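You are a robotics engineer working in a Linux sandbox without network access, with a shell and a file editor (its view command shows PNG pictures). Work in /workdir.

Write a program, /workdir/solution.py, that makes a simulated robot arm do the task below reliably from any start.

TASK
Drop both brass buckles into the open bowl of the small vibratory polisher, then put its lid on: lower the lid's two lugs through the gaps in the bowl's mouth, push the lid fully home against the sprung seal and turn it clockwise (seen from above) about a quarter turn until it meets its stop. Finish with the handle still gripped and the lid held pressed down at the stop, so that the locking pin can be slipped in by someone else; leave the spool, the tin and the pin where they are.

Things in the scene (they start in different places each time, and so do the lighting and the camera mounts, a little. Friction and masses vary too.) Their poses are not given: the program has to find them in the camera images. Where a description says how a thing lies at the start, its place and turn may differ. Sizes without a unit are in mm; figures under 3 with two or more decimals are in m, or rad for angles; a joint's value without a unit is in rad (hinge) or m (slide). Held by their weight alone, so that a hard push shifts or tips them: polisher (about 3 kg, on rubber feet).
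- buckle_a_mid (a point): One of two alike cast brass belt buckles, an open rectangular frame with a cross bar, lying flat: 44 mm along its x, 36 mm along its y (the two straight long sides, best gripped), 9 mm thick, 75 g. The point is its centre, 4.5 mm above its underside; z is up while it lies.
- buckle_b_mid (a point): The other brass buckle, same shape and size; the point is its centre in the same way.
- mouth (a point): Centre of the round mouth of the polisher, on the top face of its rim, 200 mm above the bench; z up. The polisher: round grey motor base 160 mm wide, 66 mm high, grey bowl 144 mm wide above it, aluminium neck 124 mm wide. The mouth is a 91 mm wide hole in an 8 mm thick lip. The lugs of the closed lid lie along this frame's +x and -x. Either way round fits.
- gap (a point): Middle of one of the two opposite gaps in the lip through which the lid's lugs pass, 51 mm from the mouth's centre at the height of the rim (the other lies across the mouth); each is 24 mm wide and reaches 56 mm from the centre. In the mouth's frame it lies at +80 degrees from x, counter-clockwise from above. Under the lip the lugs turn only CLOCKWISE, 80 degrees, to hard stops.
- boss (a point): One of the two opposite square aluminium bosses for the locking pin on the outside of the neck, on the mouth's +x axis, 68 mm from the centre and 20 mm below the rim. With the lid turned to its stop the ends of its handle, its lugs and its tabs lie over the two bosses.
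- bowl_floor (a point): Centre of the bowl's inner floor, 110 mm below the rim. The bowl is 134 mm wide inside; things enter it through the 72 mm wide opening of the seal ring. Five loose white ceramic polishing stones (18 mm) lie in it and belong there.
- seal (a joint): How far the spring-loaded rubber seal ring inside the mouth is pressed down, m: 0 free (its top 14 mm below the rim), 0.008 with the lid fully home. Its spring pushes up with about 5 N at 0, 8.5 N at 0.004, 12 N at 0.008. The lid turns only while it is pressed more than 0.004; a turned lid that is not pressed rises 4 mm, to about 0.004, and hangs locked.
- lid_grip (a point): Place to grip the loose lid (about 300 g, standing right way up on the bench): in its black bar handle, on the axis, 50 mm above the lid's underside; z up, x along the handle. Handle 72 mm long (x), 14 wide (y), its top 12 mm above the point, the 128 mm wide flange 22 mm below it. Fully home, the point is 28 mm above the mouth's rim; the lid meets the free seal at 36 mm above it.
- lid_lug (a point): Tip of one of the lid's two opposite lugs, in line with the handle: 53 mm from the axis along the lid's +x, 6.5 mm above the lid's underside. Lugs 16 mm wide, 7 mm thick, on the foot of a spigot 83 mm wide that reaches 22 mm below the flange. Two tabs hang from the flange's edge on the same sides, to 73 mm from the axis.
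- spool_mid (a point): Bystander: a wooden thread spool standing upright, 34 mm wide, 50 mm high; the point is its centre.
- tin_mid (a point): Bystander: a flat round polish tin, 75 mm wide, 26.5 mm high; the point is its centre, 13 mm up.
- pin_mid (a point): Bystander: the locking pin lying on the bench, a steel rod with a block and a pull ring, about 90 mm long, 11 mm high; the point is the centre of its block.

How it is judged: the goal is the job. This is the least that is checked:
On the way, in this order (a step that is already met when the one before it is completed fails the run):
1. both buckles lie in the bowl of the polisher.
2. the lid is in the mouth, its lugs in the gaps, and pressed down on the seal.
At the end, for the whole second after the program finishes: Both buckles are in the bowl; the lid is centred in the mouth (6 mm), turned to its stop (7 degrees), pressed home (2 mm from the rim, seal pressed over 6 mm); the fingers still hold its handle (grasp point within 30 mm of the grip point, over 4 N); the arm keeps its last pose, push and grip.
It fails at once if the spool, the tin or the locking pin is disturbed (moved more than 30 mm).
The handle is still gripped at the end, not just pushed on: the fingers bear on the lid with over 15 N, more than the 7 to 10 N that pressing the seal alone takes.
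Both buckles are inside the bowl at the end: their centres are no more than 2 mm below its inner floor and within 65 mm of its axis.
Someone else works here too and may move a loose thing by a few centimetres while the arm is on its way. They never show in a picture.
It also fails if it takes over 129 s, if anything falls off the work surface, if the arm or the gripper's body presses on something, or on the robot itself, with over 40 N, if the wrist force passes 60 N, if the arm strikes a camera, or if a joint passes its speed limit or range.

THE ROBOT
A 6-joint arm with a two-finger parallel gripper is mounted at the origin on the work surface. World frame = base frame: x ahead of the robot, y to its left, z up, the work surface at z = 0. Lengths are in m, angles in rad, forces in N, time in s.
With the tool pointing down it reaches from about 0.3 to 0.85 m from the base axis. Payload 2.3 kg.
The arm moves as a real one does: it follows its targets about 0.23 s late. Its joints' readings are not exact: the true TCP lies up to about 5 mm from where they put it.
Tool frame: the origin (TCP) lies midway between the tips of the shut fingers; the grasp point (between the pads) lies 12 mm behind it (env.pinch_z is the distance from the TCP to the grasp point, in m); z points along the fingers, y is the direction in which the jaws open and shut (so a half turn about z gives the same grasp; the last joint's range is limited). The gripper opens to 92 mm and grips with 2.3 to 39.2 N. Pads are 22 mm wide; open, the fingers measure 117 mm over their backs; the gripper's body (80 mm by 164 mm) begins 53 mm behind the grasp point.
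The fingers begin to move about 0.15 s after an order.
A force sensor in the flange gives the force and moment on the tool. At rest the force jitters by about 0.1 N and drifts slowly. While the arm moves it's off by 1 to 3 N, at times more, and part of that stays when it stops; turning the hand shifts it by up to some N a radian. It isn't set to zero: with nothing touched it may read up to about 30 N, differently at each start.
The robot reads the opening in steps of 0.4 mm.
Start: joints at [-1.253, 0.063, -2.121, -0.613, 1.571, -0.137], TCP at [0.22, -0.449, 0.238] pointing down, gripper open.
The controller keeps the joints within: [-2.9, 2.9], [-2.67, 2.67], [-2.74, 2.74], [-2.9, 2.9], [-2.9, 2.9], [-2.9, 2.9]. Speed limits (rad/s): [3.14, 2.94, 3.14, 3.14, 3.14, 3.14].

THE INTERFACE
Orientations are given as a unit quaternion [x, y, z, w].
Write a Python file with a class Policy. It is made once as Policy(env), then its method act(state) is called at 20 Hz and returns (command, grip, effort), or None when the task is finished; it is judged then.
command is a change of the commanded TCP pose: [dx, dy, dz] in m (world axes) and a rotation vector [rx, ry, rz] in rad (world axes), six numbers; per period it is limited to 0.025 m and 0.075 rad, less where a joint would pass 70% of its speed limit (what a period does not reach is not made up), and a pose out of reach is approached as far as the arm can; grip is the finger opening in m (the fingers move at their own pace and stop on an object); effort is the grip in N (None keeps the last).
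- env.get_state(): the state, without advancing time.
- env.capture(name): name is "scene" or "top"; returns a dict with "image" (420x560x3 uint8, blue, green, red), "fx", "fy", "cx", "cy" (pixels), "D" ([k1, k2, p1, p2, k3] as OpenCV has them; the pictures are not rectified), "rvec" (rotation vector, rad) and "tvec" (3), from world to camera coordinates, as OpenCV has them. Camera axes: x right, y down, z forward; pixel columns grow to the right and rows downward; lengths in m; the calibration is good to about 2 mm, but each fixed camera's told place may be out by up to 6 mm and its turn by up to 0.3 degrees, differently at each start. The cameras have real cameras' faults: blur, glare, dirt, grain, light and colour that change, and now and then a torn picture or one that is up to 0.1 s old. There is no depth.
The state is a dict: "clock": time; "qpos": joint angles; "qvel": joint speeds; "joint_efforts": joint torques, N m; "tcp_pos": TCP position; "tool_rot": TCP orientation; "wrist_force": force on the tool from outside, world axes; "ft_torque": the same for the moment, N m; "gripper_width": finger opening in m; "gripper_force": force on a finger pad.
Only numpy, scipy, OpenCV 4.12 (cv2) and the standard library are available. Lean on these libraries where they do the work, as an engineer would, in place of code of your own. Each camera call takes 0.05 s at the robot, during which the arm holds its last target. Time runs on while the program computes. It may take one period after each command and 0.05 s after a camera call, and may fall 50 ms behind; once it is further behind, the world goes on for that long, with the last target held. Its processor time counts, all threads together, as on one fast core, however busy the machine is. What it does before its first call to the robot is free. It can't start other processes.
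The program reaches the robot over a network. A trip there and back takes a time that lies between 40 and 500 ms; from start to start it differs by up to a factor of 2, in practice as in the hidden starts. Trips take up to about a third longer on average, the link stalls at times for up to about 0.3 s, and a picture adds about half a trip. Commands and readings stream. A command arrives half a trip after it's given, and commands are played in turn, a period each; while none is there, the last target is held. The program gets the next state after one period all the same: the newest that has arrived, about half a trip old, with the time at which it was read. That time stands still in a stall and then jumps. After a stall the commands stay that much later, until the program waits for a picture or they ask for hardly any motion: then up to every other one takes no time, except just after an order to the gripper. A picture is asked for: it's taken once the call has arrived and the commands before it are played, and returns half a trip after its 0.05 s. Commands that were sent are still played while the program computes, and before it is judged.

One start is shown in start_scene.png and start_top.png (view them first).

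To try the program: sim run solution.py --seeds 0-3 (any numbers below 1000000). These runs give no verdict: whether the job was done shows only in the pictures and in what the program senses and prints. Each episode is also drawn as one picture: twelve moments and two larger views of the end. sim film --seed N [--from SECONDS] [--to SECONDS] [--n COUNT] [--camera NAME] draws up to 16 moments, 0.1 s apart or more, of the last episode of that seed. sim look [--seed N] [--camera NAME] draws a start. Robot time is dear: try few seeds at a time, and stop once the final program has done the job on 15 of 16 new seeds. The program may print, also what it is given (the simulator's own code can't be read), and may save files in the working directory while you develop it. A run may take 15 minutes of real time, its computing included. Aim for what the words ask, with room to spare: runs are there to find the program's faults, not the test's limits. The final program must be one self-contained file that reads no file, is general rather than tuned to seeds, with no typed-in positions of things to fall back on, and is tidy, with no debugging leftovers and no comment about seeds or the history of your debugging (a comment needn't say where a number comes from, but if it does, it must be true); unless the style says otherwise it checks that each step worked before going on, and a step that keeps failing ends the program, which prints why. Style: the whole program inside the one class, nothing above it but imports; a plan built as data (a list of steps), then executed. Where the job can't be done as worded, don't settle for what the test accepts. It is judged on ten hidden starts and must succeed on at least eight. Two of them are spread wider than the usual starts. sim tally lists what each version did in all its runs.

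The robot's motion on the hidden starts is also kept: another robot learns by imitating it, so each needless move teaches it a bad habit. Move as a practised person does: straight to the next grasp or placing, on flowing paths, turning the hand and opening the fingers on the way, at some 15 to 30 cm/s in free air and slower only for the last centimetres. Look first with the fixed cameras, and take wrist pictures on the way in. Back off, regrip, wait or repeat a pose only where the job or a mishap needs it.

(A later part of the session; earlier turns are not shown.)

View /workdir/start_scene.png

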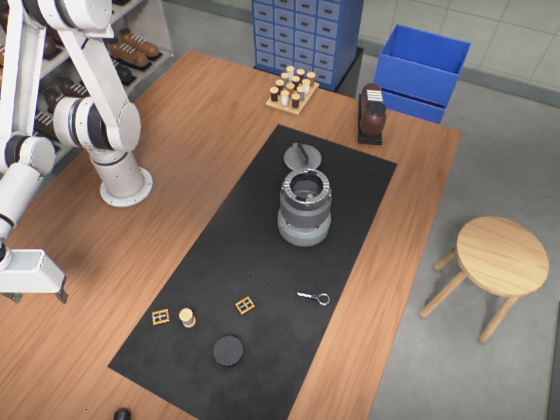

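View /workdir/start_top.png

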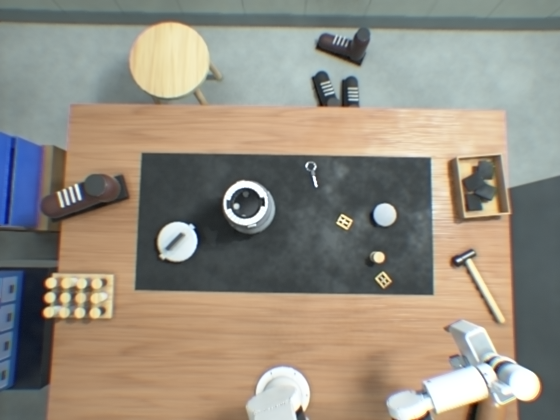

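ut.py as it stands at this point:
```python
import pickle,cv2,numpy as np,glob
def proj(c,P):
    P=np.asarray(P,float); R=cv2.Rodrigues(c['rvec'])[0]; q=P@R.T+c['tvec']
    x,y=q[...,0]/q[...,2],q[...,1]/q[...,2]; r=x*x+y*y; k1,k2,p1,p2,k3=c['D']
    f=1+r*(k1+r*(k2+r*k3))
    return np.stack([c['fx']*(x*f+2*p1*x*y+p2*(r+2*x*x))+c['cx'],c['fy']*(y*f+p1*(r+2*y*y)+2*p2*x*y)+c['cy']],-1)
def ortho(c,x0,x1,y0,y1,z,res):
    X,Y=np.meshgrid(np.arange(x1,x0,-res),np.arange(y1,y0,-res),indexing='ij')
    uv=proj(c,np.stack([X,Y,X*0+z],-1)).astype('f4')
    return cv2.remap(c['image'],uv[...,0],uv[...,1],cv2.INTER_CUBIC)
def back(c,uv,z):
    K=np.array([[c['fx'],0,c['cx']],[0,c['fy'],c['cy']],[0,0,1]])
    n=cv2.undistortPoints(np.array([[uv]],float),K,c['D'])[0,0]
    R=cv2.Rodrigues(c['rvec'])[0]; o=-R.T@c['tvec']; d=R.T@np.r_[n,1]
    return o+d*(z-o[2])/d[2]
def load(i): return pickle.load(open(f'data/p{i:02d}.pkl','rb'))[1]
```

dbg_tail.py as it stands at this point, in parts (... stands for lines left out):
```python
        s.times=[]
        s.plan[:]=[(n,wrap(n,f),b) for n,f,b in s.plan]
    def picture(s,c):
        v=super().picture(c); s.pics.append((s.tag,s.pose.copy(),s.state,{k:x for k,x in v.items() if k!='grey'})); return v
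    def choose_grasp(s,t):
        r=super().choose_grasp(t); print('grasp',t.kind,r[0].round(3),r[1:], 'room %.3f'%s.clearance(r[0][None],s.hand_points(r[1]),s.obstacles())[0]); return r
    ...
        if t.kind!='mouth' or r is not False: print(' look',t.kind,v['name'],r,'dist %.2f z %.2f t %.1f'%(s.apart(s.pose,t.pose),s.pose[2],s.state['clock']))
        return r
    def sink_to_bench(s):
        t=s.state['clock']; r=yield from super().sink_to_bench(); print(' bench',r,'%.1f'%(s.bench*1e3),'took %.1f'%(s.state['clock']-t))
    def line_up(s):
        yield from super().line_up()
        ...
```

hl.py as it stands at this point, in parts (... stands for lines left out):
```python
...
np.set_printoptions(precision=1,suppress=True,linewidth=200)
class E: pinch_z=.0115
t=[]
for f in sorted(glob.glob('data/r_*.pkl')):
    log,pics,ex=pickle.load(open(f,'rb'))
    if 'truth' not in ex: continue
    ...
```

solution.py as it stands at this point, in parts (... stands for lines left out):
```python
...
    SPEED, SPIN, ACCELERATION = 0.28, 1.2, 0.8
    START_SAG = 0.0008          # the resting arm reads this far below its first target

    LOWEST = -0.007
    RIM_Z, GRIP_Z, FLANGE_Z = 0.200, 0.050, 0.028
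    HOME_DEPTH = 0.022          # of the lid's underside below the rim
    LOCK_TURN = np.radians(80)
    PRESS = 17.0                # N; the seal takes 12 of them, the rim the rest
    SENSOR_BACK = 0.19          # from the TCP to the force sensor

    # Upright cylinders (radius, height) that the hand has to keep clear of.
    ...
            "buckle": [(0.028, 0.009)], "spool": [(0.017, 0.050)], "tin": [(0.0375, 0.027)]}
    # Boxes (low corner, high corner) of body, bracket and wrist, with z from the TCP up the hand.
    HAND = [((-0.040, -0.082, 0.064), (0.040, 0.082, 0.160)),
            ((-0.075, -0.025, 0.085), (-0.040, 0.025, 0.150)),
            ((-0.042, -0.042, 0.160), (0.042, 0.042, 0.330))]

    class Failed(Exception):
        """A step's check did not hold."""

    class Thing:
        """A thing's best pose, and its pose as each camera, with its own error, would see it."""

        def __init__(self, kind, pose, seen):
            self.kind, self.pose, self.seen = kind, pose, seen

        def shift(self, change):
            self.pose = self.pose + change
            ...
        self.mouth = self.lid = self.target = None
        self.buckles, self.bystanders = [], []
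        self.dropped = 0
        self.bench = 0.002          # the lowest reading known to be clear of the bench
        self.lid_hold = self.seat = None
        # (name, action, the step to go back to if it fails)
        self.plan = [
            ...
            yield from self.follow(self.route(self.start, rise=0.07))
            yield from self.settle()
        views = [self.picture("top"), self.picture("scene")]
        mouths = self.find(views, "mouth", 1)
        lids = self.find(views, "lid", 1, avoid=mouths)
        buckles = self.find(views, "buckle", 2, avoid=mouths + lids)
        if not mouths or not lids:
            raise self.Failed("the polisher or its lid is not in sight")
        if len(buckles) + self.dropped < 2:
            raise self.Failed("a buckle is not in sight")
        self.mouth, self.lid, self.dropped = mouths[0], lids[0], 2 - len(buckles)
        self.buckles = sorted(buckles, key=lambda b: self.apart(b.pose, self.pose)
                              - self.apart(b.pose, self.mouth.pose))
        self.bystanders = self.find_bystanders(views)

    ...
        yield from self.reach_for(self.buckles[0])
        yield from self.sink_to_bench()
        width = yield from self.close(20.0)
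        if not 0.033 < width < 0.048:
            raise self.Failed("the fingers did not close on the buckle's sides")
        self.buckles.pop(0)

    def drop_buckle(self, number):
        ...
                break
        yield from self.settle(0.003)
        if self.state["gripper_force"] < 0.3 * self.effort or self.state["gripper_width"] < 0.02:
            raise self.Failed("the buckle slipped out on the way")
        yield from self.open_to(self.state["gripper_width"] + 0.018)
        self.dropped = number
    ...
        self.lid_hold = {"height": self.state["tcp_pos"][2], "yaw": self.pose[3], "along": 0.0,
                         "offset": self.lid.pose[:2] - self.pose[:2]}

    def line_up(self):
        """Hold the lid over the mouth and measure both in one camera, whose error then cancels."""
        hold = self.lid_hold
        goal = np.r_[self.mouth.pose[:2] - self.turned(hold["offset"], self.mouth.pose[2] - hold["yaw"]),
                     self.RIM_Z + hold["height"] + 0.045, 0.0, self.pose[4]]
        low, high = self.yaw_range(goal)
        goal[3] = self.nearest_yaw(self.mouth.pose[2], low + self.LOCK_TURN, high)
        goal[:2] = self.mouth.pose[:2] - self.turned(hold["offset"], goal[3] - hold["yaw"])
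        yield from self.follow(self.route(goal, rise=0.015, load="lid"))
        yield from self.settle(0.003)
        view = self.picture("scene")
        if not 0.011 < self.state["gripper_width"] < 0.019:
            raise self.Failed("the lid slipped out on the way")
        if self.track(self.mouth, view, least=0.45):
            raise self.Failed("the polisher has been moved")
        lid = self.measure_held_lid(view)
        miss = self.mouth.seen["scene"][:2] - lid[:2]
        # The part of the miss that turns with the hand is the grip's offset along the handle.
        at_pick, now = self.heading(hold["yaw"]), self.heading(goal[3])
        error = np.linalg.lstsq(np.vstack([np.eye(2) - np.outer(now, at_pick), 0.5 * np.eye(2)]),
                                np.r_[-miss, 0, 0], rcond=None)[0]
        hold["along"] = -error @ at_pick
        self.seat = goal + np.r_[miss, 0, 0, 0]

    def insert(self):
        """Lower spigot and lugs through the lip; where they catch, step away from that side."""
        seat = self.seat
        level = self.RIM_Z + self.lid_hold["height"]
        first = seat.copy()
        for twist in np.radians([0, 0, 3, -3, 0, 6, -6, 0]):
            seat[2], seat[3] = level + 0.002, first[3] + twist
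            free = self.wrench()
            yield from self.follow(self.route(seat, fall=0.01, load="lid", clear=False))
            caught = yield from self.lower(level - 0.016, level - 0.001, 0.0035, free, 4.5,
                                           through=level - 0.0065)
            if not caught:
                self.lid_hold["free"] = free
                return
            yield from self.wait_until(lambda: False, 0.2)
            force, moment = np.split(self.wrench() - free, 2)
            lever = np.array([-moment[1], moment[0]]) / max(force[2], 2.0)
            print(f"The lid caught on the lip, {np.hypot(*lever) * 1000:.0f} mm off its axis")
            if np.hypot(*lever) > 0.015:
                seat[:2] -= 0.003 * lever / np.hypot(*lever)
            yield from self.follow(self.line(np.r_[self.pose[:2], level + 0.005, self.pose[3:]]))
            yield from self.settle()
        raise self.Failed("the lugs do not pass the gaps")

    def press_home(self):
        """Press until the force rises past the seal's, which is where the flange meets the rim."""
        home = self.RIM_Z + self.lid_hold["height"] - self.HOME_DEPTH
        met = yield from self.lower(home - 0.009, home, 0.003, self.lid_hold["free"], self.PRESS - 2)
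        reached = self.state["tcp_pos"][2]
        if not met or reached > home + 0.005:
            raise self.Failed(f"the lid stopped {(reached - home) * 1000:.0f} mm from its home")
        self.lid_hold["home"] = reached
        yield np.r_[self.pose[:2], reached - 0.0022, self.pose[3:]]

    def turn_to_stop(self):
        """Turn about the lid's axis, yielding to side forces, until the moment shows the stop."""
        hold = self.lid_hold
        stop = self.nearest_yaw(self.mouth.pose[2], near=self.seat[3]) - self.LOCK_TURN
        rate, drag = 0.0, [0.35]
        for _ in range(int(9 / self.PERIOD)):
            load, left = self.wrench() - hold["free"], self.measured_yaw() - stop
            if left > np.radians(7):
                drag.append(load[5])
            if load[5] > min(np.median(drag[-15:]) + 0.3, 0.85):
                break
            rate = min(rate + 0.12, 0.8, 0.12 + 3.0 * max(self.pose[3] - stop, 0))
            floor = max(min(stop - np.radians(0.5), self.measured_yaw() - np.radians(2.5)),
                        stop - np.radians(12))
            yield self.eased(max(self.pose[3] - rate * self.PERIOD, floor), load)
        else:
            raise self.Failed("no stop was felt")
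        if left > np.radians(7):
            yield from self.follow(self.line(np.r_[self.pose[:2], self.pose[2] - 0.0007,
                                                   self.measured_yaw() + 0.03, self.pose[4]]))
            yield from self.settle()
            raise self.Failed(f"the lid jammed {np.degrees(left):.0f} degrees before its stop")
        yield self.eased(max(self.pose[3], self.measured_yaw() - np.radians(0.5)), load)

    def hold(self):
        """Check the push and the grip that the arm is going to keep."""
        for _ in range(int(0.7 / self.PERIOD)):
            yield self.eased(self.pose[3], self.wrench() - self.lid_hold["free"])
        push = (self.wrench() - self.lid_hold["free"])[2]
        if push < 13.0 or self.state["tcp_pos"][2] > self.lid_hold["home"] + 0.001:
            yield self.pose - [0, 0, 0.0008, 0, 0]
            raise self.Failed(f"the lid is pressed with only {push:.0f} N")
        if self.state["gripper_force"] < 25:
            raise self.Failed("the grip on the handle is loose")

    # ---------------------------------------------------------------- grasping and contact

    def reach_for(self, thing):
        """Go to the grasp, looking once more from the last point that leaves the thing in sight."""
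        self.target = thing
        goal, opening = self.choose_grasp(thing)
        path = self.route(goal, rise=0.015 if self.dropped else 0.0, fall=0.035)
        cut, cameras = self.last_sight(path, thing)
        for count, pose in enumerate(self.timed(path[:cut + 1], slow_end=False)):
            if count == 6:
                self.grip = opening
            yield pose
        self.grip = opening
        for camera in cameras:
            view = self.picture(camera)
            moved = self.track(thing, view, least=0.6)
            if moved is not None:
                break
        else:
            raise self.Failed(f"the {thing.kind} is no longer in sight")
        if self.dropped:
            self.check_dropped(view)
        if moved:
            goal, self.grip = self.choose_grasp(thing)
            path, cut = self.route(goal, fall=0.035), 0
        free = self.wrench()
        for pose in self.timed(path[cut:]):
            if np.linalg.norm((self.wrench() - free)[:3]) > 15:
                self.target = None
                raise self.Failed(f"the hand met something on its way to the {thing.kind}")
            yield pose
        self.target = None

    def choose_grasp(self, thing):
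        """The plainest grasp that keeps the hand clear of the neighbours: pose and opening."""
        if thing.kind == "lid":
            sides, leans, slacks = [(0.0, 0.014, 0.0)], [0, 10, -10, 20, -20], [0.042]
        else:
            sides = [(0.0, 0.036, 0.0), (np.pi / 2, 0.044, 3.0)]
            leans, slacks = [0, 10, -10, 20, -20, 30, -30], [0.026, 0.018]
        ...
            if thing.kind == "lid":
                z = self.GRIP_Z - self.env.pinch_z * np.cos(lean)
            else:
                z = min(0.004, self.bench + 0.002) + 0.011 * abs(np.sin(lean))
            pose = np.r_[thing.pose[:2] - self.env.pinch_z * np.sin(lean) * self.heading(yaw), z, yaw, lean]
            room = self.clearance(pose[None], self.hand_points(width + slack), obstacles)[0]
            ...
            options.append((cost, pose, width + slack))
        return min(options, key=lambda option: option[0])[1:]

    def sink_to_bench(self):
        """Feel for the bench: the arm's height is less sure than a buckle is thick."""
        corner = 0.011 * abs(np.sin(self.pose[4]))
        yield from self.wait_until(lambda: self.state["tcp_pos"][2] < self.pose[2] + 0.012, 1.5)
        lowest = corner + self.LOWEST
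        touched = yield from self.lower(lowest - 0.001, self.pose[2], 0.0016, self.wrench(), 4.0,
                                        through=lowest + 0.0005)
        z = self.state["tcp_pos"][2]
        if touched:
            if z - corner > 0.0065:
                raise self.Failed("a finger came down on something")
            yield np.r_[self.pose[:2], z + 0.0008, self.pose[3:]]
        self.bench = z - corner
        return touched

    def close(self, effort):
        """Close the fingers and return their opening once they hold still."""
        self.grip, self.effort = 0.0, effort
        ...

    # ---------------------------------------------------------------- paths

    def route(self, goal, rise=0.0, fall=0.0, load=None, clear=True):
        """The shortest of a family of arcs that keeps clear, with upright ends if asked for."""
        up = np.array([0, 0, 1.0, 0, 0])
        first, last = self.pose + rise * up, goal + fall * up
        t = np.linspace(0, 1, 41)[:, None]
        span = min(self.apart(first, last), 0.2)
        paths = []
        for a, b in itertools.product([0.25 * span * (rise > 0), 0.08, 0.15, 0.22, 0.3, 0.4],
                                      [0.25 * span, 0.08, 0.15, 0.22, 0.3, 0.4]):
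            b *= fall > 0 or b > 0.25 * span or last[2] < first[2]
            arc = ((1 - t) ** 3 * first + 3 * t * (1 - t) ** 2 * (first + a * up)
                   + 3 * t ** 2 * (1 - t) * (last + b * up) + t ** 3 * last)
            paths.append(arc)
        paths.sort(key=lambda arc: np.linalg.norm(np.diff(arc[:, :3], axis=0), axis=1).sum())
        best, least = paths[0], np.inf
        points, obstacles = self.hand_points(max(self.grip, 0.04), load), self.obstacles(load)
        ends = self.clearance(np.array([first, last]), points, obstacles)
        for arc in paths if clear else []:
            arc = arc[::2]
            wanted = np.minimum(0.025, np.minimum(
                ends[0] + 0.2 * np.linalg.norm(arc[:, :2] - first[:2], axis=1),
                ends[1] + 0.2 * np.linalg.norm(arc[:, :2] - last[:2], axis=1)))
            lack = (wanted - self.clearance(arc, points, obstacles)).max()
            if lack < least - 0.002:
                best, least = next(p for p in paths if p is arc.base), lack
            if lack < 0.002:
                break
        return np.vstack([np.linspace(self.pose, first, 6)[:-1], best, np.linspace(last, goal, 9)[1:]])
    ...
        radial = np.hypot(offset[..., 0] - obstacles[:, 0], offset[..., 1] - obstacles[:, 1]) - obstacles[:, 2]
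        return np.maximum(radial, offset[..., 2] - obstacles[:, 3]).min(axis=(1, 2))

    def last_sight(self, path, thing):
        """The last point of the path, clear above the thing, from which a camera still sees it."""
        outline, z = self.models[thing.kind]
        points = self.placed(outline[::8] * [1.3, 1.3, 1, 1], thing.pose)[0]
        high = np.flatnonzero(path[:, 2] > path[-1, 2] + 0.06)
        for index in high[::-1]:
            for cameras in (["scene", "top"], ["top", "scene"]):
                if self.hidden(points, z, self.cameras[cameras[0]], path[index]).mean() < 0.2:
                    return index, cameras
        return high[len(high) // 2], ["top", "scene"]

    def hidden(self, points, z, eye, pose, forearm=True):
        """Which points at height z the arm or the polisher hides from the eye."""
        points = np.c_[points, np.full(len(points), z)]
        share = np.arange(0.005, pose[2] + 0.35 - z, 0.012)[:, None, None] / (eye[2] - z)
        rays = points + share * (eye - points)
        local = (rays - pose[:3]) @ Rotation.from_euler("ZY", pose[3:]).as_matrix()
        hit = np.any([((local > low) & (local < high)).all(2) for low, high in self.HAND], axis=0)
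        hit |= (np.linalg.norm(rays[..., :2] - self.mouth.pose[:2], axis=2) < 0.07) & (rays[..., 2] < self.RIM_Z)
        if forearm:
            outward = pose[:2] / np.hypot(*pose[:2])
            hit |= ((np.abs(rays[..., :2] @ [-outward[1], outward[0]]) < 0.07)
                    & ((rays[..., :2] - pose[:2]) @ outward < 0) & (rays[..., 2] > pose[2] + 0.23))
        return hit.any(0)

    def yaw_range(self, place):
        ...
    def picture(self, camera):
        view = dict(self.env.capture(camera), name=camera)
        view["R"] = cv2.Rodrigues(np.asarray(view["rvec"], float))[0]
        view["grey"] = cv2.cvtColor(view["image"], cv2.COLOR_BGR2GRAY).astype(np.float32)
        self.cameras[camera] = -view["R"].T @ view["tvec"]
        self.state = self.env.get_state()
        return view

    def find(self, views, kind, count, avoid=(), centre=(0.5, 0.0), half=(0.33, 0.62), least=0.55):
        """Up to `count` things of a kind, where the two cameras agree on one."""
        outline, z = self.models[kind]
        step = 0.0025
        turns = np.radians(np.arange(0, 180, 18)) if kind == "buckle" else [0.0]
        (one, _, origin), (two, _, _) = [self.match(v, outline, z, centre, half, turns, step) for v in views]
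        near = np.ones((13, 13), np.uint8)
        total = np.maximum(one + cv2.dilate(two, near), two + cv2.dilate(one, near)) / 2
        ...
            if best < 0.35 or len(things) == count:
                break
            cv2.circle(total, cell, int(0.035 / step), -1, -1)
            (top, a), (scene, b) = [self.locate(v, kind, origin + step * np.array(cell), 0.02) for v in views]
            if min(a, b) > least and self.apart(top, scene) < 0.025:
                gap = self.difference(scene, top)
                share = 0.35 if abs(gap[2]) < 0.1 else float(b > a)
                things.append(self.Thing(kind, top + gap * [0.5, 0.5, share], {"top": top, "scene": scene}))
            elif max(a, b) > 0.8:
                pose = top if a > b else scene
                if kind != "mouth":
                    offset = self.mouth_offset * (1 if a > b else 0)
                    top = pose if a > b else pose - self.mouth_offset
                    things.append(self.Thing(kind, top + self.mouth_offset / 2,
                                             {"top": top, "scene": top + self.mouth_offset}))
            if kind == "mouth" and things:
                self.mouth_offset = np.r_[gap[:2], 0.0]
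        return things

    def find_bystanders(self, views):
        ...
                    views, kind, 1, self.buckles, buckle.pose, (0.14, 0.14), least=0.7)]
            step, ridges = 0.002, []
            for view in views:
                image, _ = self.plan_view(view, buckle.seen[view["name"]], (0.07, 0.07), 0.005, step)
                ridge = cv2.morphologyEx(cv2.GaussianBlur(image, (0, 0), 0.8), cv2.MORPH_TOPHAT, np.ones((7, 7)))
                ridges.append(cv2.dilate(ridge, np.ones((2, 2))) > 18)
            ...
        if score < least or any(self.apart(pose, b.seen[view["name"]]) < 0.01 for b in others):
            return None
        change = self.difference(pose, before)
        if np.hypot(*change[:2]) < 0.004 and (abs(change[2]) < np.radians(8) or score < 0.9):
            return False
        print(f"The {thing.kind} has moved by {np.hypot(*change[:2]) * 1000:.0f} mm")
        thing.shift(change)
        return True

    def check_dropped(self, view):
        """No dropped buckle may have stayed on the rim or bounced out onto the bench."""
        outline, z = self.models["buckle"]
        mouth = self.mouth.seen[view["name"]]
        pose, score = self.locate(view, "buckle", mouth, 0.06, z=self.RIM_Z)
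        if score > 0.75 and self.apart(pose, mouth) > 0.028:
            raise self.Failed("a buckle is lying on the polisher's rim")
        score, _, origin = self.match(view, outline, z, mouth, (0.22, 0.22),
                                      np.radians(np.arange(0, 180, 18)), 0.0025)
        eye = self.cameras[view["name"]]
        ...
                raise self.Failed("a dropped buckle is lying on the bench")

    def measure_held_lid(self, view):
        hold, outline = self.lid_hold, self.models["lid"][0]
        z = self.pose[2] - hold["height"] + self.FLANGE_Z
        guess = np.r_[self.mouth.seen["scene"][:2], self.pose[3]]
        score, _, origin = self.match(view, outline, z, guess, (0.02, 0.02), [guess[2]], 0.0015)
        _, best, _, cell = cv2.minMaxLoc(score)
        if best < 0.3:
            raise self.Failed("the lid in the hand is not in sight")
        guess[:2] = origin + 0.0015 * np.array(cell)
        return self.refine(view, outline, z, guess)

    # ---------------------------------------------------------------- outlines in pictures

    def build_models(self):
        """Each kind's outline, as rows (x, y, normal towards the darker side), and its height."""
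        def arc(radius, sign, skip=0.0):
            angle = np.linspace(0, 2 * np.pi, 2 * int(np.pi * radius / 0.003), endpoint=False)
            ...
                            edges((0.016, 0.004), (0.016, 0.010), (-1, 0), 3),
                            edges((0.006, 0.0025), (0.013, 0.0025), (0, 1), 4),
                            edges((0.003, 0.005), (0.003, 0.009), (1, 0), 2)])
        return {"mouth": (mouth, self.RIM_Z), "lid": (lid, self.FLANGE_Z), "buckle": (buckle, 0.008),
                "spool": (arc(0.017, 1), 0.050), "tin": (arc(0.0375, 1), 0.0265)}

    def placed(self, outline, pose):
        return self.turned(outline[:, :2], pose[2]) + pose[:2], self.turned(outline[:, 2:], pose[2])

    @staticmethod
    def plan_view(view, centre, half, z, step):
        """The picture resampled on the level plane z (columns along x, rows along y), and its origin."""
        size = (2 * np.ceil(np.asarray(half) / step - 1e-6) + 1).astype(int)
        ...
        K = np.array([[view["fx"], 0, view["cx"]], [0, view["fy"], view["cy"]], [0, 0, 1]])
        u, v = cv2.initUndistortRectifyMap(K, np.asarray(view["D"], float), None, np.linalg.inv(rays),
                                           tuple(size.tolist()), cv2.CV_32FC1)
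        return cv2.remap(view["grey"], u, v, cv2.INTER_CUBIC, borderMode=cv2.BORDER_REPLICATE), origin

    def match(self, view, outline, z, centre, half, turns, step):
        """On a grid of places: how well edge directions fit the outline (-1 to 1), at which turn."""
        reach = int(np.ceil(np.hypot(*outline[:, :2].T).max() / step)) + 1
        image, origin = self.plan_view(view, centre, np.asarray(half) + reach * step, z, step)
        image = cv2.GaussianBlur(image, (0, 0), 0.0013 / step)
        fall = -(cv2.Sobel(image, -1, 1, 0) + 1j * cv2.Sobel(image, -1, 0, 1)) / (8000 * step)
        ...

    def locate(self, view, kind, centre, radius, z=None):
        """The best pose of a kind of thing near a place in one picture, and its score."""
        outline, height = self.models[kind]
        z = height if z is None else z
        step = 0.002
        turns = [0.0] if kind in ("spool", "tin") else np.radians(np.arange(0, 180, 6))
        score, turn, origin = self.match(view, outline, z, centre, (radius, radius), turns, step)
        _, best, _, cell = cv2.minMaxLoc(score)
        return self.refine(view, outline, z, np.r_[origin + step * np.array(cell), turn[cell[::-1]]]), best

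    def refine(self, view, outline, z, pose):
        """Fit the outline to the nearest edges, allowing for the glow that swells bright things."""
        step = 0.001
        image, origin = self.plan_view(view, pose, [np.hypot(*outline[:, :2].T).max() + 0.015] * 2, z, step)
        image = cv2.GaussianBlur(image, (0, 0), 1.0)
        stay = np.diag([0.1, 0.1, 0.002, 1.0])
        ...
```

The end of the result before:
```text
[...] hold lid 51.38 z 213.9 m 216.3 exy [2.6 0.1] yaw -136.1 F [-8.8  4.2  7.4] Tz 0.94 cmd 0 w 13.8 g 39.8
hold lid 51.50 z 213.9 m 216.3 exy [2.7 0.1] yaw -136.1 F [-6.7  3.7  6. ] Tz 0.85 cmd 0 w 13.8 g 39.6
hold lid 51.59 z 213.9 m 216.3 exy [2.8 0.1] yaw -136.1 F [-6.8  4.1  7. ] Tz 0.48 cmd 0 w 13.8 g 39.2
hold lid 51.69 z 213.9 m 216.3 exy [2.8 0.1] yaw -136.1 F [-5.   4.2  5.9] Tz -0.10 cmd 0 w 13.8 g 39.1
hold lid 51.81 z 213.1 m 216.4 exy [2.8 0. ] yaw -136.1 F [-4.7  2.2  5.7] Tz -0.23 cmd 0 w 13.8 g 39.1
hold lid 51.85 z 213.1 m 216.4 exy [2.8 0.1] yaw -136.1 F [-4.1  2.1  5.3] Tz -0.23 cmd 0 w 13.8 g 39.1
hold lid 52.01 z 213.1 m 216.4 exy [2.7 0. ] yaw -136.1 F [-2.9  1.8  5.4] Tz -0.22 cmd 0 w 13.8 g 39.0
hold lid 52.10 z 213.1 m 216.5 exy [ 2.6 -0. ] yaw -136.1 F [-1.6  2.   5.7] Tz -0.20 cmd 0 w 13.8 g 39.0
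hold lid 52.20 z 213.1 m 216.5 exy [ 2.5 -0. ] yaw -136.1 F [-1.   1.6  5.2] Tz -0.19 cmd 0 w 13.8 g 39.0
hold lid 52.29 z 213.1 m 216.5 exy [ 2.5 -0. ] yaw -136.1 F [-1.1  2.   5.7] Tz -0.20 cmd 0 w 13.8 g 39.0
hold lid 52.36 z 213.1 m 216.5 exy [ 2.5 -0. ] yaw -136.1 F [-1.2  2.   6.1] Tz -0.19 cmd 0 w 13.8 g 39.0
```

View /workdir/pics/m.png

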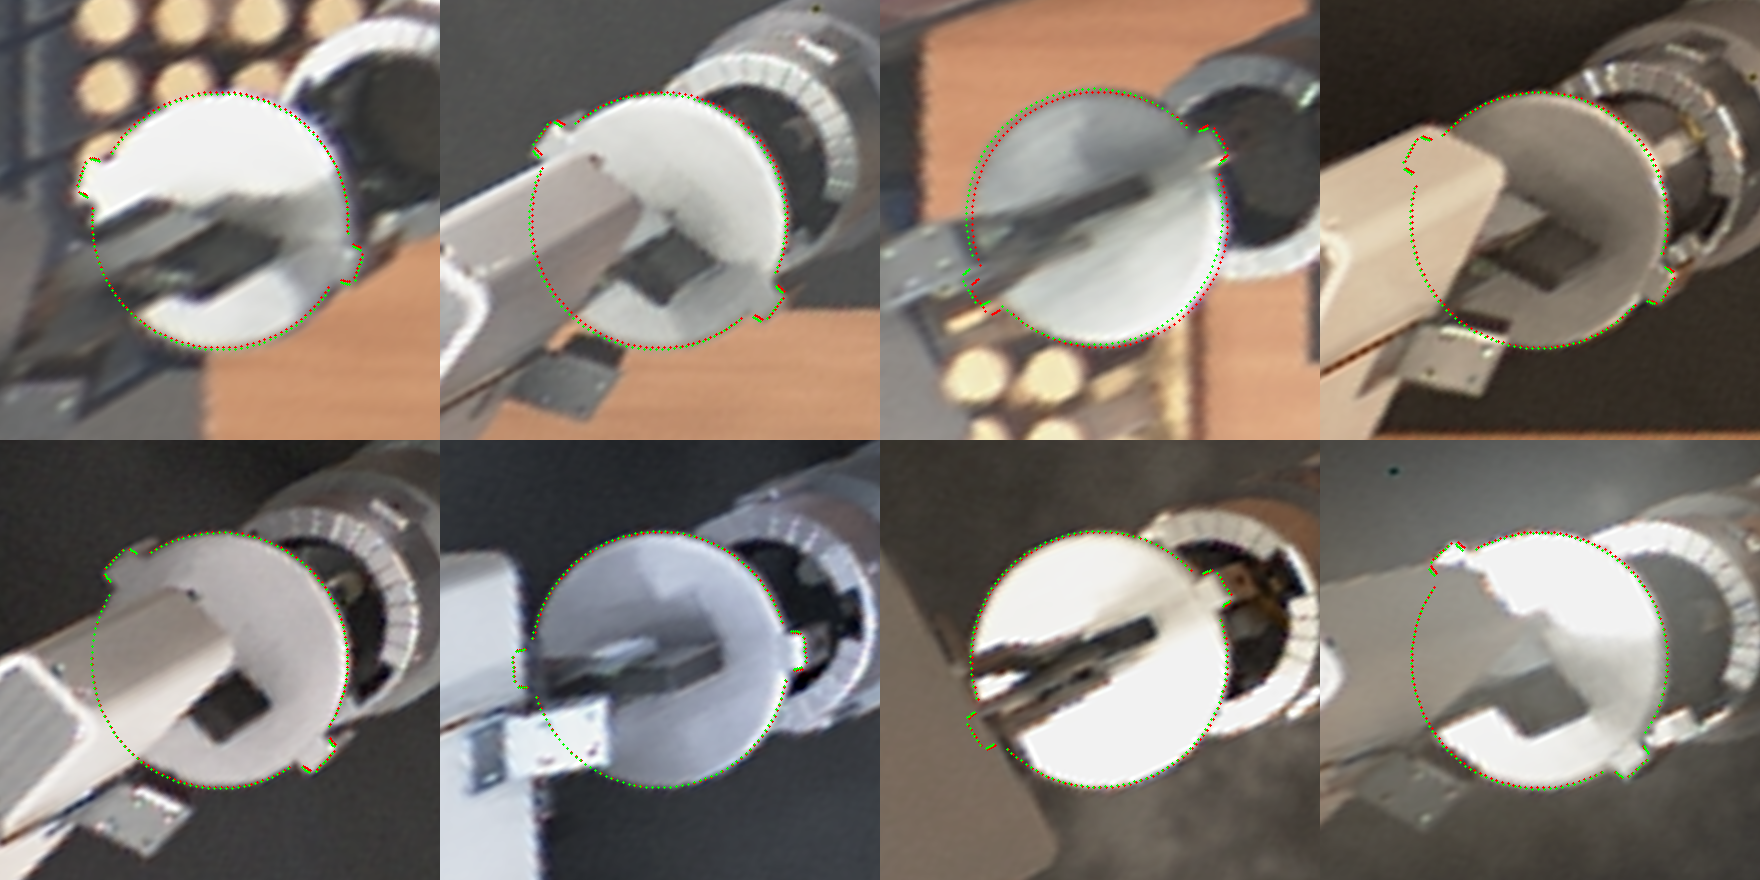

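```bash
cd /workdir; python3 - <<'E'
s=open('solution.py').read()
def rep(a,b,n=1):
    global s
    assert s.count(a)>=1,a
    s=s.replace(a,b)
def between(a,b,new):
    global s
    i=s.index(a); j=s.index(b,i); s=s[:i]+new+s[j:]
rep("    LOWEST = -0.007\n","")
rep("    PRESS = 17.0                # N; the seal takes 12 of them, the rim the rest\n","    SEATED = 15.0               # N; the seal alone pushes back with 12 at most\n")
rep("self.PRESS - 2","self.SEATED")
rep("(-0.075, -0.025, 0.085)","(-0.080, -0.025, 0.085)")
rep('''        self.bench = 0.002          # the lowest reading known to be clear of the bench
''','''        self.clear_z = 0.002        # a TCP height that is safe to go to without feeling
        self.pinch_at = -0.001      # the TCP height to pinch a buckle at, unless the bench comes first
        self.lost_sight = self.mouth_stale = False
        self.camera_gap = np.zeros(3)
''')
rep("z = min(0.004, self.bench + 0.002) + 0.011","z = self.clear_z + 0.011")
rep('''        if not 0.033 < width < 0.048:
''','''        if not 0.033 < width < 0.048:
            self.pinch_at = -0.006
''')
rep('''            raise self.Failed("the buckle slipped out on the way")''','''            self.pinch_at = -0.006
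            raise self.Failed("the buckle slipped out on the way")''')
between("    def sink_to_bench","    def close(",'''    def sink_to_bench(self):
        """Sink the last millimetres by feel: the arm's height is unsure and a buckle is thin."""
        corner = 0.011 * abs(np.sin(self.pose[4]))
        goal = corner + self.pinch_at
        yield from self.wait_until(lambda: self.state["tcp_pos"][2] < self.pose[2] + 0.012, 1.5)
        touched = yield from self.lower(goal, self.pose[2], 0.0015, self.wrench(), 4.0, through=goal + 0.002)
        z = self.state["tcp_pos"][2]
        if touched and z > corner + 0.0065:
            raise self.Failed("a finger came down on something")
        goal = z + 0.001 if touched else goal
        self.pinch_at = goal - corner
        self.clear_z = self.pinch_at + 0.0005
        yield np.r_[self.pose[:2], goal, self.pose[3:]]

''')
between("    def line_up","    def insert",'''    def line_up(self):
        """Hold the lid over the mouth and measure both in one camera, whose error then cancels."""
        hold = self.lid_hold
        height = self.RIM_Z + hold["height"] + 0.045
        if self.mouth_stale:
            yield from self.find_mouth_again(height)
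        low, high = self.yaw_range(self.mouth.pose)
        yaw = self.nearest_yaw(self.mouth.pose[2], low + self.LOCK_TURN, high)
        goal = np.r_[self.mouth.pose[:2] - self.turned(hold["offset"], yaw - hold["yaw"]),
                     height, yaw, self.pose[4]]
        yield from self.follow(self.route(goal, rise=0.02, load="lid"))
        yield from self.settle(0.004)
        view = self.picture("scene")
        if not 0.011 < self.state["gripper_width"] < 0.019:
            raise self.Failed("the lid slipped out on the way")
        if self.track(self.mouth, view, least=0.4):
            raise self.Failed("the polisher has been moved")
        miss = self.mouth.seen["scene"][:2] - self.measure_held_lid(view)[:2]
        # The part of the miss that turns with the hand is the grip's offset along the handle.
        at_pick = self.heading(hold["yaw"])
        error = np.linalg.lstsq(np.vstack([np.eye(2) - np.outer(self.heading(yaw), at_pick), 0.5 * np.eye(2)]),
                                np.r_[-miss, 0, 0], rcond=None)[0]
        hold["along"] = -error @ at_pick
        self.seat = goal + np.r_[miss, 0, 0, 0]

    def find_mouth_again(self, height):
        """Carry the lid to the side of the polisher that is away from both cameras, and look."""
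        place = self.mouth.pose[:2] + [0, 0.2]
        place *= min(1, 0.68 / np.hypot(*place))
        goal = np.r_[place, height, np.clip(self.pose[3], *self.yaw_range(place)), self.pose[4]]
        yield from self.follow(self.route(goal, rise=0.02, load="lid"))
        yield from self.settle(0.01)
        found = self.find([self.picture("top"), self.picture("scene")], "mouth", 1,
                          centre=self.mouth.pose, half=(0.08, 0.08))
        if not found:
            raise self.Failed("the polisher is not in sight")
        self.mouth, self.mouth_stale = found[0], False

''')
between("    def insert","    # ---------------------------------------------------------------- grasping",'''    def insert(self):
        """Lower spigot and lugs through the lip; where they catch, step away from that side."""
        seat, yaw = self.seat, self.seat[3]
        level = self.RIM_Z + self.lid_hold["height"]
        twists = list(np.radians([-8, 8, -4, 4]))
        free = self.lid_hold["free"] = self.wrench()
        for _ in range(7):
            seat[2] = level + 0.001
            yield from self.follow(self.route(seat, fall=0.012 * (self.pose[2] > level + 0.02), clear=False))
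            if not (yield from self.lower(level - 0.016, level - 0.002, 0.0035, free, 4.5, level - 0.006)):
                return
            depth = level - self.state["tcp_pos"][2]
            yield from self.wait_until(lambda: False, 0.2)
            force, moment = np.split(self.wrench() - free, 2)
            lever = np.array([-moment[1], moment[0]]) / max(force[2], 2.0)
            side = lever / max(np.hypot(*lever), 1e-6)
            print(f"The lid caught on the lip at a depth of {depth * 1000:.1f} mm")
            if np.hypot(*lever) > 0.02:
                seat[:2] -= (0.0035 if depth < 0.002 else 0.0015) * side
            if depth >= 0.002 and twists:
                seat[3] = yaw + twists.pop()
            yield from self.follow(self.line(np.r_[self.pose[:2], level + 0.003, self.pose[3:]]))
            yield from self.settle()
        self.mouth_stale = True
        raise self.Failed("the lugs do not pass the gaps")

    def press_home(self):
        """Press until the force rises past the seal's, which is where the flange meets the rim."""
        hold = self.lid_hold
        home = self.RIM_Z + hold["height"] - self.HOME_DEPTH
        met = yield from self.lower(home - 0.009, home - 0.0025, 0.003, hold["free"], self.SEATED)
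        reached = self.state["tcp_pos"]
        if not met or reached[2] > home + 0.004:
            raise self.Failed(f"the lid stopped {(reached[2] - home) * 1000:.0f} mm from its home")
        hold["home"] = reached[2]
        # Under the push the arm gives way sideways as well as upwards.
        give = np.clip(reached[:2] - self.pose[:2], -0.002, 0.002)
        yield np.r_[self.pose[:2] - give, reached[2] - 0.003, self.pose[3:]]

    def turn_to_stop(self):
        """Turn about the lid's axis, yielding to side forces, until the moment shows the stop."""
        hold = self.lid_hold
        stop = self.seat[3] - self.LOCK_TURN
        rate, drags = 0.0, [0.3]
        for _ in range(int(9 / self.PERIOD)):
            load, left = self.wrench() - hold["free"], np.degrees(self.measured_yaw() - stop)
            if 8 < left < 60:
                drags.append(load[5])
            hold["drag"] = np.median(drags[-15:])
            if load[5] > hold["drag"] + (0.25 if left < 8 else 0.6):
                break
            rate = min(rate + 0.12, 0.8, 0.12 + 3.0 * max(self.pose[3] - stop, 0))
            furthest = stop + np.radians(np.clip(left - 2.5, -12, -0.5))
            yield self.eased(max(self.pose[3] - rate * self.PERIOD, furthest), load)
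        else:
            raise self.Failed("no stop was felt")
        if left >= 8:
            back = np.r_[self.pose[:2], self.pose[2] - 0.0007, self.measured_yaw() + 0.03, self.pose[4]]
            yield from self.follow(self.line(back))
            yield from self.wait_until(lambda: False, 1.0)
            raise self.Failed(f"the lid jammed {left:.0f} degrees before its stop")
        yield self.eased(max(self.pose[3], self.measured_yaw() - np.radians(1.0)), load)

    def hold(self):
        """Keep both lugs against their stops, and check the push and the grip that will be kept."""
        hold = self.lid_hold
        for _ in range(int(1.0 / self.PERIOD)):
            load, yaw = self.wrench() - hold["free"], self.pose[3]
            if load[5] < hold["drag"] + 0.15:
                yaw = min(yaw, self.measured_yaw() - np.radians(1.0))
            yield self.eased(yaw, load)
        if load[2] < 13.0 or self.state["tcp_pos"][2] > hold["home"] + 0.001:
            yield self.pose - [0, 0, 0.0008, 0, 0]
            raise self.Failed(f"the lid is pressed with only {load[2]:.0f} N")
        if load[5] < hold["drag"]:
            raise self.Failed("the lid is not bearing on its stop")
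        if self.state["gripper_force"] < 25:
            raise self.Failed("the grip on the handle is loose")

''')
between("    def reach_for","    def choose_grasp",'''    def reach_for(self, thing):
        """Go to the grasp, looking once more from late on the way, in case the thing was moved."""
        self.target = thing
        try:
            goal, opening = self.choose_grasp(thing)
            in_mouth = self.apart(self.pose, self.mouth.pose) < 0.05
            path = self.route(goal, rise=0.015 * in_mouth, fall=0.035)
            cut, looks = self.last_sight(path, thing)
            for pose in self.timed(path[:cut + 1], slow_end=False):
                if not in_mouth or self.state["tcp_pos"][2] > self.RIM_Z + 0.015:
                    self.grip = opening
                yield pose
            self.grip = opening
            for camera, visible in looks:
                view = self.picture(camera)
                moved = self.track(thing, view, least=max(0.7 * visible, 0.45))
                if moved is not None:
                    break
            if moved is None and not self.lost_sight:
                self.lost_sight = True
                raise self.Failed(f"the {thing.kind} is no longer in sight")
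            self.lost_sight = False
            if in_mouth:
                self.check_dropped(view)
            if moved:
                goal, self.grip = self.choose_grasp(thing)
                path, cut = self.route(goal, fall=0.035), 0
        finally:
            self.target = None
        free = self.wrench()
        for pose in self.timed(path[cut:]):
            if np.linalg.norm((self.wrench() - free)[:3]) > 18:
                raise self.Failed(f"the hand met something on its way to the {thing.kind}")
            yield pose

''')
between("    def route","    def line(",'''    def route(self, goal, rise=0.0, fall=0.0, load=None, clear=True):
        """The shortest of a family of arcs that keeps clear, with upright ends if asked for."""
        up = np.array([0, 0, 1.0, 0, 0])
        first, last = self.pose + rise * up, goal + fall * up
        t = np.linspace(0, 1, 41)[:, None]
        low, tall = 0.25 * min(self.apart(first, last), 0.2), [0.08, 0.15, 0.22, 0.3, 0.4]
        arcs = [(1 - t) ** 3 * first + 3 * t * (1 - t) ** 2 * (first + a * up)
                + 3 * t ** 2 * (1 - t) * (last + b * up) + t ** 3 * last
                for a in [low * (rise > 0)] + tall for b in [low * (fall > 0)] + tall]
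        arcs.sort(key=lambda arc: np.linalg.norm(np.diff(arc[:, :3], axis=0), axis=1).sum())
        best, least = arcs[0], np.inf
        if clear:
            points, obstacles = self.hand_points(max(self.grip, 0.04), load), self.obstacles(load)
            ends = np.array([first, last])
            room = self.clearance(ends, points, obstacles)
            for arc in arcs:
                away = np.linalg.norm(arc[::2, None, :2] - ends[:, :2], axis=2)
                wanted = np.minimum((room + 0.2 * away).min(1), 0.025)
                lack = (wanted - self.clearance(arc[::2], points, obstacles)).max()
                if lack < least - 0.002:
                    best, least = arc, lack
                if lack < 0.002:
                    break
        return np.vstack([np.linspace(self.pose, first, 6)[:-1], best, np.linspace(last, goal, 9)[1:]])

''')
between("    def last_sight","    def hidden",'''    def last_sight(self, path, thing):
        """Where on the path to look: late, but with the thing in sight. Also (camera, share seen)."""
        outline, z = self.models[thing.kind]
        points = self.placed(outline[::5], thing.pose)[0]
        allowed = 0.55 if thing.kind == "lid" else 0.25
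        high = np.flatnonzero(path[:, 2] > path[-1, 2] + 0.055)
        options = []
        for index in high[::-2]:
            distance = np.linalg.norm(path[index, :3] - path[-1, :3])
            if options and min(options)[0] < distance:
                break
            looks = sorted(((camera, 1 - self.hidden(points, z, eye, path[index]).mean())
                            for camera, eye in self.cameras.items()),
                           key=lambda look: -look[1] + (look[0] in thing.blind))
            unseen = 1 - looks[0][1]
            options.append((distance + 0.15 * unseen + 10 * max(unseen - allowed, 0), index, looks))
        return min(options)[1:]

''')
rep("def hidden(self, points, z, eye, pose, forearm=True)","def hidden(self, points, z, eye, pose)")
between("        if forearm:","        return hit.any(0)",'''        outward = pose[:2] / np.hypot(*pose[:2])
        hit |= ((np.abs(rays[..., :2] @ [-outward[1], outward[0]]) < 0.07)
                & ((rays[..., :2] - pose[:2]) @ outward < 0) & (rays[..., 2] > pose[2] + 0.23))
''')
rep('''        def __init__(self, kind, pose, seen):
            self.kind, self.pose, self.seen = kind, pose, seen
''','''        def __init__(self, kind, pose, seen, blind=()):
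            self.kind, self.pose, self.seen, self.blind = kind, pose, seen, blind
''')
between("            (top, a), (scene, b)","        return things",'''            (top, a), (scene, b) = [self.locate(v, kind, origin + step * np.array(cell), 0.02) for v in views]
            if min(a, b) > least and self.apart(top, scene) < 0.025:
                gap = self.difference(scene, top)
                share = 0.35 if abs(gap[2]) < 0.06 else float(b > a + 0.05)
                things.append(self.Thing(kind, top + gap * [0.5, 0.5, share], {"top": top, "scene": scene}))
            elif max(a, b) > 0.78 and kind != "mouth":
                top = top if a > b else scene - self.camera_gap
                things.append(self.Thing(kind, top + self.camera_gap / 2,
                                         {"top": top, "scene": top + self.camera_gap},
                                         blind=["scene" if a > b else "top"]))
''')
rep('''        mouths = self.find(views, "mouth", 1)
        lids = self.find(views, "lid", 1, avoid=mouths)
        buckles = self.find(views, "buckle", 2, avoid=mouths + lids)
        if not mouths or not lids:
            raise self.Failed("the polisher or its lid is not in sight")
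''','''        mouths = self.find(views, "mouth", 1)
        if not mouths:
            raise self.Failed("the polisher is not in sight")
        self.mouth, self.mouth_stale = mouths[0], False
        self.camera_gap = (self.mouth.seen["scene"] - self.mouth.seen["top"]) * [1, 1, 0]
        lids = self.find(views, "lid", 1, avoid=mouths)
        if not lids:
            raise self.Failed("the lid is not in sight")
        buckles = self.find(views, "buckle", 2, avoid=mouths + lids)
''')
rep("self.mouth, self.lid, self.dropped = mouths[0], lids[0], 2 - len(buckles)","self.lid, self.dropped = lids[0], 2 - len(buckles)")
rep('''        thing.shift(change)
        return True''','''        thing.shift(change)
        self.mouth_stale |= thing is self.mouth
        return True''')
rep('''(abs(change[2]) < np.radians(8) or score < 0.9)''','''(abs(change[2]) < np.radians(10) or score < 0.92)''')
# channels
rep('''        view["grey"] = cv2.cvtColor(view["image"], cv2.COLOR_BGR2GRAY).astype(np.float32)
''','''        for name, weights in self.SHADES.items():
            view[name] = view["image"].astype(np.float32) @ np.float32(weights)
''')
rep('''    class Failed(''','''    # Mixes of blue, green and red; in "steel" aluminium is bright and the wooden bench is dark.
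    SHADES = {"grey": (0.11, 0.59, 0.30), "steel": (0.8, 0.5, -0.3)}

    class Failed(''')
rep("def plan_view(view, centre, half, z, step)","def plan_view(view, shade, centre, half, z, step)")
rep('cv2.remap(view["grey"]','cv2.remap(view[shade]')
rep("def match(self, view, outline, z, centre, half, turns, step):","def match(self, view, kind, z, centre, half, turns, step):")
rep("        reach = int(np.ceil(","        outline, _, shade = self.models[kind]\n        reach = int(np.ceil(")
rep("self.plan_view(view, centre, np.asarray","self.plan_view(view, shade, centre, np.asarray")
rep("def refine(self, view, outline, z, pose):","def refine(self, view, kind, z, pose):")
rep("        image, origin = self.plan_view(view, pose, [np.hypot(*outline[:, :2].T).max() + 0.015] * 2, z, step)","        outline, _, shade = self.models[kind]\n        size = np.hypot(*outline[:, :2].T).max() + 0.015\n        image, origin = self.plan_view(view, shade, pose, (size, size), z, step)")
rep('''self.plan_view(view, buckle.seen[view["name"]], (0.07, 0.07), 0.005, step)''','''self.plan_view(view, "grey", buckle.seen[view["name"]], (0.07, 0.07), 0.005, step)''')
rep('''        outline, z = self.models[kind]
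        step = 0.0025''','''        z, step = self.models[kind][1], 0.0025''')
rep("self.match(v, outline, z","self.match(v, kind, z")
rep('''        outline, z = self.models["buckle"]
''','''        z = self.models["buckle"][1]
''')
rep("self.match(view, outline, z, mouth",'self.match(view, "buckle", z, mouth')
rep('''        hold, outline = self.lid_hold, self.models["lid"][0]
        z = self.pose[2] - hold["height"]''','''        z = self.pose[2] - self.lid_hold["height"]''')
rep("self.match(view, outline, z, guess",'self.match(view, "lid", z, guess')
rep("self.refine(view, outline, z, guess)",'self.refine(view, "lid", z, guess)')
rep('''        outline, height = self.models[kind]
        z = height if z is None else z
''','''        z = self.models[kind][1] if z is None else z
''')
rep("self.match(view, outline, z, centre","self.match(view, kind, z, centre")
rep("self.refine(view, outline, z, np.r_","self.refine(view, kind, z, np.r_")
rep("outline, z = self.models[thing.kind]","outline, z, _ = self.models[thing.kind]")
between('        return {"mouth": (mouth','\n    def placed','''        return {"mouth": (mouth, self.RIM_Z, "steel"), "lid": (lid, self.FLANGE_Z, "steel"),
                "buckle": (buckle, 0.008, "grey"), "spool": (arc(0.017, 1), 0.050, "grey"),
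                "tin": (arc(0.0375, 1), 0.0265, "steel")}
''')
rep("towards the darker side), and its height.","towards the darker side), height and shade.")
open('solution.py','w').write(s)
d=open('dbg_tail.py').read()
d=d.replace("if k!='grey'","if k not in s.SHADES").replace("'%.1f'%(s.bench*1e3)","'%.1f'%(s.pinch_at*1e3)")
open('dbg_tail.py','w').write(d)
E
cat > hl2.py <<'E'
from ut import *
from solution import Policy
np.set_printoptions(precision=1,suppress=True,linewidth=200)
class E: pinch_z=.0115
def mk(P,d):
    v=dict(d)
    for n,w in P.SHADES.items(): v[n]=v['image'].astype('f4')@np.float32(w)
    P.cameras[v['name']]=-v['R'].T@v['tvec']; return v
for w in((.11,.59,.3),(.5,.5,0),(.8,.5,-.3),(1,.5,-.5),(1,0,0)):
  Policy.SHADES['steel']=w; print(w)
  for f in sorted(glob.glob('data/r_*.pkl')):
    log,pics,ex=pickle.load(open(f,'rb'))
    if 'truth' not in ex: continue
    pose,seat,hold,mp,seen,k=ex['line']
    P=Policy(E); P.pose=pose; P.lid_hold=hold; P.mouth=P.find([mk(P,pics[j][3]) for j in(0,1)],'mouth',1)[0]; seen=P.mouth.seen; out=[]
    for j in (k,k+2):
        v=mk(P,pics[j][3]); l=P.measure_held_lid(v)
        out+=[((pose[:2]+seen['scene'][:2]-l[:2])-(ex['truth'][:2]-[.00015,-.00047]))*1e3]
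    print(' ',f[7:14],*out,'yaw top %.1f scene %.1f'%tuple(np.degrees(P.difference(seen[c],np.r_[0,0,log[-1][1][3]+P.LOCK_TURN])[2]) for c in('top','scene')))
E
python3 hl2.py
```

```text
(0.11, 0.59, 0.3)
  347_408 [-1.  -0.1] [-0.9 -0.3] yaw top -0.0 scene -0.8
  493_006 [0.3 0.5] [-1.2  1.3] yaw top 1.9 scene 2.0
  525_329 [1.6 3. ] [1.5 2.7] yaw top 0.8 scene 0.4
  564_005 [-0.2  0.2] [-0.4  0.9] yaw top -0.6 scene 0.0
  572_034 [-0.3 -0.5] [-0.4  0.1] yaw top 1.6 scene 1.5
  580_066 [ 0.3 -0. ] [0.2 0.5] yaw top -83.8 scene -83.7
  643_051 [0.7 0.1] [0.5 0.5] yaw top -2.9 scene -2.7
  654_075 [-0.3 -0.2] [-0.6  0.4] yaw top 0.6 scene 0.7
(0.5, 0.5, 0)
  347_408 [-0.9  0.1] [-0.8 -0. ] yaw top -0.2 scene -0.6
  493_006 [-0.9  0.7] [-1.1  1.3] yaw top 1.9 scene 2.0
  525_329 [1.6 2.9] [1.5 2.5] yaw top 0.9 scene 0.4
  564_005 [-0.2  0.2] [-0.4  0.9] yaw top -0.6 scene 0.0
  572_034 [-0.3 -0.5] [-0.5  0.1] yaw top 1.6 scene 1.5
  580_066 [ 0.4 -0. ] [0.2 0.4] yaw top -83.8 scene -83.7
  643_051 [0.7 0.1] [0.5 0.5] yaw top -2.9 scene -2.7
  654_075 [-0.3 -0.3] [-0.6  0.3] yaw top 0.6 scene 0.7
(0.8, 0.5, -0.3)
  347_408 [-1.   0.2] [-0.9  0. ] yaw top -0.1 scene -0.6
  493_006 [-0.8  0.7] [-0.9  1.2] yaw top 1.9 scene 2.0
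  525_329 [1.5 2.7] [1.4 2.5] yaw top 0.7 scene 0.3
  564_005 [-0.2  0.2] [-0.4  0.9] yaw top -0.6 scene 0.1
  572_034 [-0.3 -0.5] [-0.5  0.2] yaw top 1.6 scene 1.5
  580_066 [0.3 0. ] [0.2 0.5] yaw top -83.9 scene -83.7
  643_051 [0.7 0.2] [0.5 0.5] yaw top -2.9 scene -2.6
  654_075 [-0.4 -0.2] [-0.6  0.3] yaw top 0.7 scene 0.8
(1, 0.5, -0.5)
  347_408 [-1.   0.2] [-0.9  0.1] yaw top 0.0 scene -0.6
  493_006 [-0.6  0.6] [-0.8  1.2] yaw top 1.9 scene 2.0
  525_329 [1.4 2.6] [1.4 2.4] yaw top 0.8 scene 0.2
  564_005 [-0.2  0.1] [-0.4  0.9] yaw top -0.6 scene 0.0
  572_034 [-0.3 -0.5] [-0.5  0.1] yaw top 1.6 scene 1.5
  580_066 [0.4 0. ] [0.2 0.5] yaw top -83.7 scene -83.7
  643_051 [0.7 0.2] [0.5 0.5] yaw top -2.9 scene -2.6
  654_075 [-0.4 -0.3] [-0.6  0.3] yaw top 0.6 scene 0.7
(1, 0, 0)
  347_408 [-1.1  0.3] [-0.9  0. ] yaw top -0.2 scene -0.6
  493_006 [-0.8  0.8] [-1.   1.3] yaw top 1.9 scene 2.1
  525_329 [1.5 2.8] [1.5 2.5] yaw top 0.8 scene 0.3
  564_005 [-0.2  0.1] [-0.4  0.9] yaw top -0.6 scene 0.0
  572_034 [-0.3 -0.5] [-0.5  0.1] yaw top 1.6 scene 1.5
  580_066 [0.3 0.1] [0.2 0.5] yaw top -83.9 scene -83.7
  643_051 [0.7 0.2] [0.5 0.5] yaw top -3.0 scene -2.6
  654_075 [-0.4 -0.1] [-0.6  0.2] yaw top 0.6 scene 0.7
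```

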